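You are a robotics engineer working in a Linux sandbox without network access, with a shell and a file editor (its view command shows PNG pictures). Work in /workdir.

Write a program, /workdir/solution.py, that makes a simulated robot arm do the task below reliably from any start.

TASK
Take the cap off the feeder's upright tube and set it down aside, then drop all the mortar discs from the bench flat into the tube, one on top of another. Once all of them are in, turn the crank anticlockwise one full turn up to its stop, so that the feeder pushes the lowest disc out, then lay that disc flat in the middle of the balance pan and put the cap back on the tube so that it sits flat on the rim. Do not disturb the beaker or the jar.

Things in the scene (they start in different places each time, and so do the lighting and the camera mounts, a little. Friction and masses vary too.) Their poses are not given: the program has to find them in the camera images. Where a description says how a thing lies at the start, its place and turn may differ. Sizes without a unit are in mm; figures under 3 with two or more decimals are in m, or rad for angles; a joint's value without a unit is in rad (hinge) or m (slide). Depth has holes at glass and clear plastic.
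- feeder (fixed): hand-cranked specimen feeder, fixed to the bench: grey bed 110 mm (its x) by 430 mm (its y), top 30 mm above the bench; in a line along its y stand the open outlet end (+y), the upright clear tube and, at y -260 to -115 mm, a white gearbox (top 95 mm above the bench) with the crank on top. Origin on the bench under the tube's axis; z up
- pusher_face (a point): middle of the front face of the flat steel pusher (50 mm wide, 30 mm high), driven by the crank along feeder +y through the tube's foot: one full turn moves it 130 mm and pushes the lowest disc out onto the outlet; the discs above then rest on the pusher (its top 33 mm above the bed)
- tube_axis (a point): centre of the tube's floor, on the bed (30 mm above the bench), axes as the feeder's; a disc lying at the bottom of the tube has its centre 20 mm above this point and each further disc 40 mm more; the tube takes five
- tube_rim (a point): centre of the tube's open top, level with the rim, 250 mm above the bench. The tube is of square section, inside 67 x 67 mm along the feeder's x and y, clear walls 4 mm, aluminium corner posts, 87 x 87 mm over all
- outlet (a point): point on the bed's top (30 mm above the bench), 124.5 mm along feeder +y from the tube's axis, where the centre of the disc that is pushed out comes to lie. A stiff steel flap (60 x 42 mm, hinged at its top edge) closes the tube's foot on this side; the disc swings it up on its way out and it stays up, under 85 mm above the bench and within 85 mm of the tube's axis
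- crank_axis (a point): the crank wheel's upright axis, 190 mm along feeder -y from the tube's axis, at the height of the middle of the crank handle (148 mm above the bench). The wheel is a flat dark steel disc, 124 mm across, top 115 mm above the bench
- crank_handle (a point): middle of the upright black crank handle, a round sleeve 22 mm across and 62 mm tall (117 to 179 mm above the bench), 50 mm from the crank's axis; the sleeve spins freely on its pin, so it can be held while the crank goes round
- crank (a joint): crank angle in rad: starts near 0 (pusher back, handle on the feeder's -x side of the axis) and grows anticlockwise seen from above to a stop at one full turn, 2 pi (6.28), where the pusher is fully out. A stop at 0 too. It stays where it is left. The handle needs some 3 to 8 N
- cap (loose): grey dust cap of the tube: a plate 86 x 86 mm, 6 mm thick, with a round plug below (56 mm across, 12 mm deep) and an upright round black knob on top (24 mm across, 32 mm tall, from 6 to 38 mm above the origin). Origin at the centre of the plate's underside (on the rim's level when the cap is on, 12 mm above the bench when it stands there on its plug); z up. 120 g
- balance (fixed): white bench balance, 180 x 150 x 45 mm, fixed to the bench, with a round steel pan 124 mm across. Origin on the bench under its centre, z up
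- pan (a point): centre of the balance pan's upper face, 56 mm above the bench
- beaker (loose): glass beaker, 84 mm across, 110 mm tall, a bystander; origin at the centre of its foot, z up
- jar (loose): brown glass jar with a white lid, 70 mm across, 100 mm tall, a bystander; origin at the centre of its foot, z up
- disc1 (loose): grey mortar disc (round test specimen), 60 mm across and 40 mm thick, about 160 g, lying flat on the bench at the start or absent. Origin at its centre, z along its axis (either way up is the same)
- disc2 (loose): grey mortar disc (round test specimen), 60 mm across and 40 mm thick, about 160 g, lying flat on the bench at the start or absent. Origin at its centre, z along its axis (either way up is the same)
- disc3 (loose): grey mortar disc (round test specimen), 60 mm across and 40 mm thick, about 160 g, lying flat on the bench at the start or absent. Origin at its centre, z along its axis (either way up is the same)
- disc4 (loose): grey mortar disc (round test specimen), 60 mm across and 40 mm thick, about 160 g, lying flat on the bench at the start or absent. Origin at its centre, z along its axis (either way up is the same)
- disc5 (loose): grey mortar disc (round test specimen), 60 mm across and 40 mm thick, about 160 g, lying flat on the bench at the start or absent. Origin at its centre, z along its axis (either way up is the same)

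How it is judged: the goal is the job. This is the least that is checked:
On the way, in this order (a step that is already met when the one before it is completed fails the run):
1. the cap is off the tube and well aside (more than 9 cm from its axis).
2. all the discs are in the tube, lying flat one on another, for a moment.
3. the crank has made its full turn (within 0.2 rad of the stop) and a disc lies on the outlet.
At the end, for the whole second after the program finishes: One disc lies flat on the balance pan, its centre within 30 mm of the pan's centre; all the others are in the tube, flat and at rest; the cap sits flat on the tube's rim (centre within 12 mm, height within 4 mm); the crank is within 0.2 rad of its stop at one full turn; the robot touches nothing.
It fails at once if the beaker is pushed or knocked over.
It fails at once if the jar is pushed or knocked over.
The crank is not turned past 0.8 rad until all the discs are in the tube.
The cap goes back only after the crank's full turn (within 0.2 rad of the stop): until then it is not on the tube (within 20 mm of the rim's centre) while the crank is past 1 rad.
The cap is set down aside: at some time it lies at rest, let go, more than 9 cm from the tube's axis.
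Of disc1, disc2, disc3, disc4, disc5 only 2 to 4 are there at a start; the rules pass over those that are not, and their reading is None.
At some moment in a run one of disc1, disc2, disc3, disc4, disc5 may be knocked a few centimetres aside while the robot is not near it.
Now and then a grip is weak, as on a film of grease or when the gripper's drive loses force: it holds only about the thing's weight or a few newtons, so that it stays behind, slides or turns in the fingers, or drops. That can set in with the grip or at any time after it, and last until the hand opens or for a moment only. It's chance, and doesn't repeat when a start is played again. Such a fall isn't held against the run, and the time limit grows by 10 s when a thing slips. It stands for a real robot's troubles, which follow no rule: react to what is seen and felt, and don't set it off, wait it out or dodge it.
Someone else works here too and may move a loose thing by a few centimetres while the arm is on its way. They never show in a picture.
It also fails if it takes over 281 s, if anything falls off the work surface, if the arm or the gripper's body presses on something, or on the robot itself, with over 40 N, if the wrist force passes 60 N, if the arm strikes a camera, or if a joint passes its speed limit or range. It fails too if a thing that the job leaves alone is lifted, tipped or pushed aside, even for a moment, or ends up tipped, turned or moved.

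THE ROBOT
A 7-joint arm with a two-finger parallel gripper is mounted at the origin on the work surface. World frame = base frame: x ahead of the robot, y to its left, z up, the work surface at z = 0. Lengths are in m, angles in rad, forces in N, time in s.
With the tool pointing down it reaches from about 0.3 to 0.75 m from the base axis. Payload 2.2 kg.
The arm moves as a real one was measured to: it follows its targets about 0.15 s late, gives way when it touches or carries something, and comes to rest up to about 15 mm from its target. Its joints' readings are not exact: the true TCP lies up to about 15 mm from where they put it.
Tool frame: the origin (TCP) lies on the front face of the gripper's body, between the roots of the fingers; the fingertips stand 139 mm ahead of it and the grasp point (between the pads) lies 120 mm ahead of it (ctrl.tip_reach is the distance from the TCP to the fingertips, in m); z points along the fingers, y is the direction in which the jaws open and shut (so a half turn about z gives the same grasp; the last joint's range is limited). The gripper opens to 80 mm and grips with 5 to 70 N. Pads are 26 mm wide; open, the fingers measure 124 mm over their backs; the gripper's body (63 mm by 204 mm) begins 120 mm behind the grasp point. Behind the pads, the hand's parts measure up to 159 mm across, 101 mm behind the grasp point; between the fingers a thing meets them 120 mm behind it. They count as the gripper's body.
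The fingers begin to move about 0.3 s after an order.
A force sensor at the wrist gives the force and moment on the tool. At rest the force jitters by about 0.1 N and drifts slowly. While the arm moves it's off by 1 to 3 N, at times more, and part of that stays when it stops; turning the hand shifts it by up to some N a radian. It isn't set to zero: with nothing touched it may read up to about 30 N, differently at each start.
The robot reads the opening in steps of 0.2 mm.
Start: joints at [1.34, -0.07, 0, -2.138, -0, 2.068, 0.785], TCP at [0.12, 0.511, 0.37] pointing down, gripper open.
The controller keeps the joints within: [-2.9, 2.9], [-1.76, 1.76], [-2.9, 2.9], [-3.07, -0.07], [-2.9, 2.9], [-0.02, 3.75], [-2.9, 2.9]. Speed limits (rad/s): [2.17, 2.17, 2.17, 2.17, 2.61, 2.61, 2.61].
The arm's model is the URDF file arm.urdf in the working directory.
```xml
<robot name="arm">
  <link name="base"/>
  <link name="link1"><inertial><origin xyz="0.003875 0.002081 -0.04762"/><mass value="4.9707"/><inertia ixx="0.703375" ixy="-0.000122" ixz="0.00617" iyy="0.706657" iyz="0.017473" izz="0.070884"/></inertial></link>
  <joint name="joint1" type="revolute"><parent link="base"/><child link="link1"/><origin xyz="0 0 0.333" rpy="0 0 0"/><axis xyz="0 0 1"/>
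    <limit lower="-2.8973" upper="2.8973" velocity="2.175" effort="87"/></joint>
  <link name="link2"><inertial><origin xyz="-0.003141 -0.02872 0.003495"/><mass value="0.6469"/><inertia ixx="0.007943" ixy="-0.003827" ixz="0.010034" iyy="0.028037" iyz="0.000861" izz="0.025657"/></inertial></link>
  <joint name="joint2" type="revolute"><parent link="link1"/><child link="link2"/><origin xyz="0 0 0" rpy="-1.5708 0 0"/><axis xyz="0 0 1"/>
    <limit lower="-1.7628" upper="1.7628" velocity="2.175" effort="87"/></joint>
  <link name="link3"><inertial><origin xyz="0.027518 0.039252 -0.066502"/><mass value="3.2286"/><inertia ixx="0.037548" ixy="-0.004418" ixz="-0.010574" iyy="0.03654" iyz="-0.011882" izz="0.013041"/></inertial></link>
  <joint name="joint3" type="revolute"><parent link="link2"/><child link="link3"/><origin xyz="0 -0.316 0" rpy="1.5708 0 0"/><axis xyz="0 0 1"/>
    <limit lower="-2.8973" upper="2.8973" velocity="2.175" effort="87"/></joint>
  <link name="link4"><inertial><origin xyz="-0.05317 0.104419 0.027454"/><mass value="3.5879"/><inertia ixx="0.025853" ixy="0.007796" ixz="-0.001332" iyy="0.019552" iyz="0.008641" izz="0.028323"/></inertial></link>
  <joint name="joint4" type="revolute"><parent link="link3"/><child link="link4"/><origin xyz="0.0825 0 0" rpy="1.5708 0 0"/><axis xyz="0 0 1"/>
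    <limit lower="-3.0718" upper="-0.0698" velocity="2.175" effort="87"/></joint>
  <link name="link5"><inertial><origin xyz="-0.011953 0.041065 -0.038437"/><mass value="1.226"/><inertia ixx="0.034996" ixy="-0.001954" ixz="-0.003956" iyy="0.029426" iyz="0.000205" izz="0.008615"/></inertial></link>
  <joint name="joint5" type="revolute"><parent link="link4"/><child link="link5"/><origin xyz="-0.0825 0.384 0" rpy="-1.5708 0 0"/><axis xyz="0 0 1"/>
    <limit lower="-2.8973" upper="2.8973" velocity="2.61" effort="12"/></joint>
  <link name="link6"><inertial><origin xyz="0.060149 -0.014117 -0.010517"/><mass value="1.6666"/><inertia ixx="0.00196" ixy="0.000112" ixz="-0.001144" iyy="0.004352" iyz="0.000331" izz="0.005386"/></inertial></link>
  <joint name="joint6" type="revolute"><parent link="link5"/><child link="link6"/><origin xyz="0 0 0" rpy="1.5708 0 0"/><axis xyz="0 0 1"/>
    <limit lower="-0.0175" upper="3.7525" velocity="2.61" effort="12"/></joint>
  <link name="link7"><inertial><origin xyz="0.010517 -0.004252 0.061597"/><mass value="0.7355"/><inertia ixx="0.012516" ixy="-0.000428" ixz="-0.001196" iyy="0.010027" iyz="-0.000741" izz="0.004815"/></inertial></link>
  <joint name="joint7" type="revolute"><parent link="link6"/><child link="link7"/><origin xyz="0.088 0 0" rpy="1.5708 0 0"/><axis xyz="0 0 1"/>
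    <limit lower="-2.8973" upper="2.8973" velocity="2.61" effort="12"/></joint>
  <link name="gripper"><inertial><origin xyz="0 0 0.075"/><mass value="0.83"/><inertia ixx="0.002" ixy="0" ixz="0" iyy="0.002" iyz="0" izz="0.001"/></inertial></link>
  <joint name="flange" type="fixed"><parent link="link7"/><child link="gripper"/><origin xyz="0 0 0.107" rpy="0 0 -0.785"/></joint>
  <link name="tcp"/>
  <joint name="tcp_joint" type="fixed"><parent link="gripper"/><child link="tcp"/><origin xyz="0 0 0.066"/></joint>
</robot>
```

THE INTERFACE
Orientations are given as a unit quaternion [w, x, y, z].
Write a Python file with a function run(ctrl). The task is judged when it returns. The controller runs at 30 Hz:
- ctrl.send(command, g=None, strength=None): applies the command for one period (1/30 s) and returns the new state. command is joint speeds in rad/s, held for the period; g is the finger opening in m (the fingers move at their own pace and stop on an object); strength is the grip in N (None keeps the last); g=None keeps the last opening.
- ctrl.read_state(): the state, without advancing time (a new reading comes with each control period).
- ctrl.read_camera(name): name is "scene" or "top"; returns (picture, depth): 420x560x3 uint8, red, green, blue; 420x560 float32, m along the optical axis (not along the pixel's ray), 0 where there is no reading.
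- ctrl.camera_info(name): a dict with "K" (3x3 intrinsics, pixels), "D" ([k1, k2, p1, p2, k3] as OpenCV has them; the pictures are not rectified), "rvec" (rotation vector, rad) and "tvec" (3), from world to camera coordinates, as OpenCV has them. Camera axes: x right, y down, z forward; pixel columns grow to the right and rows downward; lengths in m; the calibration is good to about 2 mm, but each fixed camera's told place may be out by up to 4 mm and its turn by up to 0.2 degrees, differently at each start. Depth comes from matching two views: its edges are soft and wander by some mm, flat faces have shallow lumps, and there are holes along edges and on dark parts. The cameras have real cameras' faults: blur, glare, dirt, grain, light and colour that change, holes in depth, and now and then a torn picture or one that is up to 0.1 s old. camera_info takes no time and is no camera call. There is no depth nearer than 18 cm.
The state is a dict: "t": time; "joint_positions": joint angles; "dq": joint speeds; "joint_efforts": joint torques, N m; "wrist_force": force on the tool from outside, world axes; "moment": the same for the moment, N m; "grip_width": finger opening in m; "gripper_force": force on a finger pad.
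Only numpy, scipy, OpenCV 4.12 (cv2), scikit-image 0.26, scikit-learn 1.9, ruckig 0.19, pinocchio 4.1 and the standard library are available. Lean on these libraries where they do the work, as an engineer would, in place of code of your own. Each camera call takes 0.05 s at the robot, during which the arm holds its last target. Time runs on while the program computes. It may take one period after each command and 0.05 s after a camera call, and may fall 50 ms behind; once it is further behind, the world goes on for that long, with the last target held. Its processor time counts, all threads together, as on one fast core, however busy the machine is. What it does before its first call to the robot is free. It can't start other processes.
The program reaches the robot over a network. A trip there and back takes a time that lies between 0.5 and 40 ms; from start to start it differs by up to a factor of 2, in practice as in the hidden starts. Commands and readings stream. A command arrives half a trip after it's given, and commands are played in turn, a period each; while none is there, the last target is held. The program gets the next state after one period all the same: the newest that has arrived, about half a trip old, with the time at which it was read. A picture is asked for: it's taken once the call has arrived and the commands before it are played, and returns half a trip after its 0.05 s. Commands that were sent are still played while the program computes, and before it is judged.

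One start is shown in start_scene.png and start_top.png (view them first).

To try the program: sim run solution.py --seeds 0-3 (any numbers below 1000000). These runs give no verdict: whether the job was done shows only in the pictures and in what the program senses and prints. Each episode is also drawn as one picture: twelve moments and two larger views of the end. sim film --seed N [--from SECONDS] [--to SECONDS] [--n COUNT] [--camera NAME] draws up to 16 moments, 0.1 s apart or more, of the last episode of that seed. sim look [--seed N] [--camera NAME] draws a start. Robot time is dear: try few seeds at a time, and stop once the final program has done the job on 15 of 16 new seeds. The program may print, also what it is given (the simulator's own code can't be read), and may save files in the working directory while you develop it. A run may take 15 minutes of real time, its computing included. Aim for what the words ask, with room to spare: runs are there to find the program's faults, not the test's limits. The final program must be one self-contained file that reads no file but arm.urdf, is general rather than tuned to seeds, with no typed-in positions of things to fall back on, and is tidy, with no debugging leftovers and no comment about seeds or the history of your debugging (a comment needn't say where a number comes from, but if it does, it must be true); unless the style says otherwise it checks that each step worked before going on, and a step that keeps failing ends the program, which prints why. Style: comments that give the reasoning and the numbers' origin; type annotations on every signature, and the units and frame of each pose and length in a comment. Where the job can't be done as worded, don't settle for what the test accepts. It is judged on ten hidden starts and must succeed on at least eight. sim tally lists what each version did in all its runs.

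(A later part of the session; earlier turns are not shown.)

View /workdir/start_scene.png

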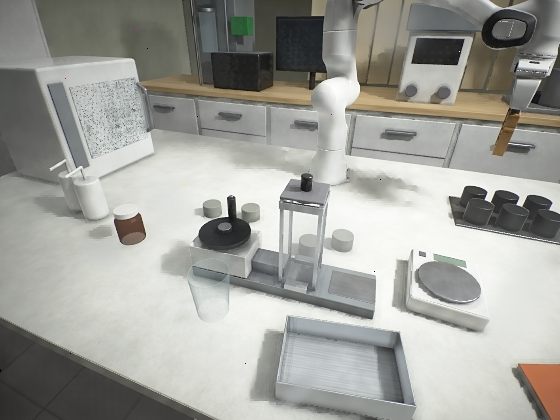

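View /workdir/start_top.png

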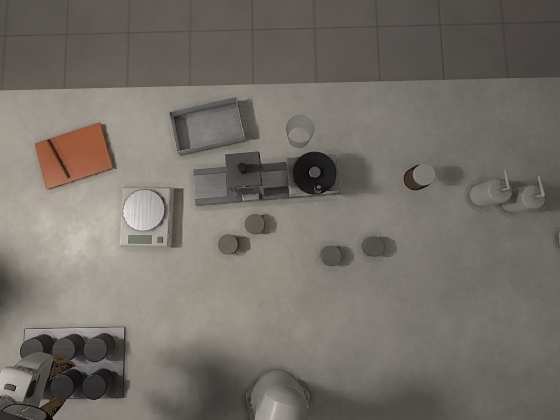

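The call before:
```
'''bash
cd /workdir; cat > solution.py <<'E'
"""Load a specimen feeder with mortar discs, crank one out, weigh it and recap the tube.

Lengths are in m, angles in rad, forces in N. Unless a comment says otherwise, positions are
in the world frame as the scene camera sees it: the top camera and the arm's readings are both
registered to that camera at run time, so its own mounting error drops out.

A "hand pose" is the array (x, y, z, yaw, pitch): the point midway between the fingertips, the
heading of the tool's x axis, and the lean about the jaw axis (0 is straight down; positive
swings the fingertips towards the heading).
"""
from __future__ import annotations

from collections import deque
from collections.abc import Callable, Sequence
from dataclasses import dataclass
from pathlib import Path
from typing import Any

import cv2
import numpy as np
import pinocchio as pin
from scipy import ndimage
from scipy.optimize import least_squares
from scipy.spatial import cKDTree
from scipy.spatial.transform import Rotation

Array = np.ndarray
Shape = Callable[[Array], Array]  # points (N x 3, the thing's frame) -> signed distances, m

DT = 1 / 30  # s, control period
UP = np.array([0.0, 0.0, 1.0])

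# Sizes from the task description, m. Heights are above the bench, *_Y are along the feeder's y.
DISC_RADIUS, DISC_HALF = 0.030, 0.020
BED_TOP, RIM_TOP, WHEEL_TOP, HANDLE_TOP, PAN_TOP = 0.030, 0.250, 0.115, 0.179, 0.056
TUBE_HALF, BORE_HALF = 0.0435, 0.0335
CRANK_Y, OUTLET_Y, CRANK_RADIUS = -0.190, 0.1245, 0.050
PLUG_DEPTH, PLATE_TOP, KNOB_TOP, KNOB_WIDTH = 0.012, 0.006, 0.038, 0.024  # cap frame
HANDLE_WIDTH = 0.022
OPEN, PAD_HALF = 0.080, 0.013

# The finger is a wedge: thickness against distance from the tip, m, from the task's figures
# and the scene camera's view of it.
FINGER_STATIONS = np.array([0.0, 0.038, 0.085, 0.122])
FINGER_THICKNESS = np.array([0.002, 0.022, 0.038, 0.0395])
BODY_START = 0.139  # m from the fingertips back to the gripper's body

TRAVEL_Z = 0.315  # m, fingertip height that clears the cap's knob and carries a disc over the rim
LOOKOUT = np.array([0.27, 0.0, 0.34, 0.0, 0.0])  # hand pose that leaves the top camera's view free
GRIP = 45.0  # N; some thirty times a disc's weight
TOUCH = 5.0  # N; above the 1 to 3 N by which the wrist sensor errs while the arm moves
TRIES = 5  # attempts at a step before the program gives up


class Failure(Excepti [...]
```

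```text
0 0.27 0.05 feeder [578.5 -38.    0. ] -0.102 topshift [-4.   0.6 -0.4] pan [470.4 387.   56. ] cap (array([  0.4,   0.5, 250.2]), 0.11) crank 0.03 spot [ 370. -200.    0.]
    rim [ -0.   -0.3 253.2]
     [409.6 199.7  19.5] 424 [ 1.1 -2.   0.5]
     [435.9 -43.2  17.8] 87 
     [418.5  69.4  20. ] 373 [ 0.1 -2.2  0.6]
1 0.27 0.05 feeder [540.7  19.1   0. ] 0.019 topshift [-1.5  0.8  0.7] pan [541.2 366.3  56. ] cap (array([ -0.6,   0.6, 250.3]), 0.15) crank -0.0 spot [ 350. -200.    0.]
    rim [  0.3  -0.5 253.2]
     [405.3 179.   18.9] 406 [ 0.1 -0.8 -0. ]
     [417.4 -50.7  19.8] 0 
     [420.4  56.3  20.3] 270 [ 1.3 -2.2 -1.3]
2 0.27 0.06 feeder [562.8  72.2   0. ] 0.106 topshift [ 1.2 -3.9 -0.6] pan [499.7 401.4  56. ] cap (array([  0.8,   0.4, 249.3]), -0.12) crank 0.01 spot [ 330. -340.    0.]
    rim [  0.   -0.9 253.5]
     [407.1 188.7  20.5] 423 [-2.6 -0.8 -1.2]
     [ 465.6 -247.2   19. ] 70 
     [441.1  65.3  18.5] 5 
     [419.4 -75.2  19.2] 292 [0.9 1.1 0.8]
3 0.24 0.05 feeder [562.1 -12.1   0. ] -0.119 topshift [-5.6 -1.2  1.2] pan [564.7 419.3  56. ] cap (array([  1.7,   0.9, 250.8]), 0.01) crank 0.06 spot [390. 160.   0.]
    rim [ -0.   -0.7 253.5]
     [443.4   3.3  19.9] 143 
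     [ 378.5 -228.3   19.7] 80 
4 0.23 0.05 feeder [590.3  -4.3   0. ] -0.103 topshift [ 0.9  0.6 -1.3] pan [508.  404.8  56. ] cap (array([  0.4,   0.5, 249.6]), -0.08) crank 0.02 spot [ 440. -420.    0.]
    rim [ -0.3  -0.5 253.3]
     [ 402.5 -124.    18.8] 0 
     [395.  181.3  19. ] 405 [ 0.3 -1.   0.5]
     [469.8   6.4  18.9] 133 
     [ 370.9 -295.3   20. ] 52 
5 0.22 0.05 feeder [637.5  57.3   0. ] -0.031 topshift [ 2.9 -2.2 -0.2] pan [503.4 333.7  56. ] cap (array([  0.9,   0.2, 250. ]), -0.03) crank 0.06 spot [ 460. -270.    0.]
    rim [ -0.   -0.  253.5]
     [423.4 210.8  18.8] 451 [-0.6 -1.5  0.8]
     [475.2  54.1  19.6] 42 
     [ 414.8 -105.1   19.7] 0 
6 0.21 0.05 feeder [601.   80.4   0. ] -0.051 topshift [ 1.2  0.4 -1.3] pan [544.3 375.5  56. ] cap (array([  0.3,  -1. , 249.3]), -0.03) crank -0.03 spot [ 470. -320.    0.]
    rim [  0.1  -0.6 253.4]
     [ 440.1 -155.5   18.9] 19 
     [425.1  79.9  19.7] 20 
7 0.21 0.05 feeder [616.  -18.2   0. ] -0.071 topshift [3.8 1.5 0.3] pan [498.2 391.7  56. ] cap (array([  0.9,   0.8, 249.8]), 0.17) crank 0.05 spot [350. 200.   0.]
    rim [  0.1  -0.9 253.3]
     [ 403.9 -195.7   19.4] 0 
     [454.8  73.2  20.5] 450 [ 0.2 -1.3 -0.4]
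3.4 [12.8 17.   9.8  1.3] [-0.5  0.4 -0.1] 1.3 [-0.6 -0.3  0.5] desc [0.7 0.3 2.8] tilt [0. 0.]
3.1 [13.5  4.8 18.   1.5] [-0.9  0.   1. ] 1.3 [-0.3  0.8 -0.2] desc [1.2 0.8 1.3] tilt [ 0. -0.]
3.3 [15.3  6.5 19.3  1.5] [-0.9 -0.3  0.1] 1.2 [-0.   0.6 -0.3] desc [0.5 0.5 1.1] tilt [-0. -0.]
3.2 [ 8.7 10.3 19.2  1.7] [-0.6 -0.8  0.5] 1.3 [-0.9  0.3 -0.1] desc [1.1 0.9 1.3] tilt [0. 0.]
2.8 [10.3  9.6 23.2  1.6] [ 0.5  0.  -0.4] 0.9 [-0.4  0.5  0.2] desc [0.5 0.5 1.5] tilt [-0.  0.]
3.0 [13.5  1.8  5.   1.1] [ 0.6 -0.2 -0.1] 1.3 [-1.1  0.5  0.1] desc [1.2 0.5 1.3] tilt [-0.  0.]

3.7 [16.3 25.8 11.6  1.3] [-0.4 -0.7 -0.1] 0.8 [-0.1  0.6  0.3] desc [0.7 0.6 2.3] tilt [ 0. -0.]
2.8 [19.4  7.1 20.7  1.6] [-0.2 -0.3  0.2] 1.3 [-0.6  0.7 -0.1] desc [1.  0.7 2.2] tilt [0. 0.]
3.3 [22.  11.  26.3  1.5] [-1.4  0.7 -0.3] 1.3 [ 0.5 -0.6  0.1] desc [0.8 0.6 1.9] tilt [-0.  0.]
3.2 [13.6 14.8 24.   1.8] [-0.8  0.1 -0.3] 1.3 [ 0.  -0.5  0.6] desc [0.8 0.5 2.8] tilt [0. 0.]
3.1 [16.7 12.2 29.5  1.7] [ 0.9 -0.  -0.2] 1.2 [-0.3  0.4  0.5] desc [0.6 0.4 2.3] tilt [-0.  0.]
3.3 [23.   1.8  5.1  1.1] [-1.1 -0.3 -0. ] 1.3 [0.6 0.5 0. ] desc [0.8 0.5 1.9] tilt [-0. -0.]

3.7 [13.  16.8 10.4  1.3] [-0.6  0.3  0. ] 0.6 [ 0.5 -0.5 -0. ] desc [0.5 0.5 1.3] tilt [0. 0.]
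3.1 [13.3  4.9 18.9  1.5] [-0.6  0.4  0.1] 0.5 [ 0.3  0.1 -0.4] desc [0.3 0.3 1.4] tilt [-0. -0.]
3.2 [16.   6.8 19.6  1.4] [-0.5 -0.3  0.1] 1.0 [-0.1  0.4 -0.6] desc [0.2 0.4 0.8] tilt [ 0. -0.]
3.1 [ 8.5 10.6 20.   1.7] [-0.4 -0.5  0.1] 0.5 [-0.1  0.5 -0.2] desc [0.3 0.6 1.5] tilt [-0. -0.]
3.1 [10.3  9.4 23.6  1.6] [0.8 0.5 0.3] 0.8 [-0.5 -0.4 -0.1] desc [0.6 0.4 1.2] tilt [ 0. -0.]
2.8 [13.2  1.4  5.5  1.1] [ 0.1 -0.2  0.5] 1.3 [-0.9  0.3  0.2] desc [1.1 0.3 1.9] tilt [ 0. -0.]

3.7 [16.9 24.8 10.8  1.3] [-1.8 -0.7 -0.1] 0.9 [-0.4  0.4  0.2] desc [0.6 0.5 2.2] tilt [ 0. -0.]
3.0 [20.4  6.8 19.4  1.6] [ 0.1 -0.3  0.2] 1.3 [-0.4  0.6 -0.2] desc [1.2 0.7 2.2] tilt [-0.  0.]
3.3 [22.1 10.9 25.9  1.6] [-0.9  0.6 -0.4] 1.3 [-0.6 -0.9 -0.3] desc [1.2 0.9 1.9] tilt [-0.  0.]
3.2 [14.3 14.5 22.9  1.8] [-0.7  0.4 -0.3] 1.3 [-1.2 -1.   0.1] desc [1.3 0.9 2. ] tilt [-0. -0.]
2.9 [17.  12.  28.8  1.7] [ 0.6 -0.3 -0.2] 1.2 [-0.7  0.2  0.1] desc [0.8 0.3 2. ] tilt [-0.1  0. ]
3.3 [24.2  2.6  5.   1.2] [-0.5 -0.1 -0.6] 1.3 [-0.7  0.5 -0.2] desc [0.7 0.6 1.9] tilt [ 0. -0.]
```

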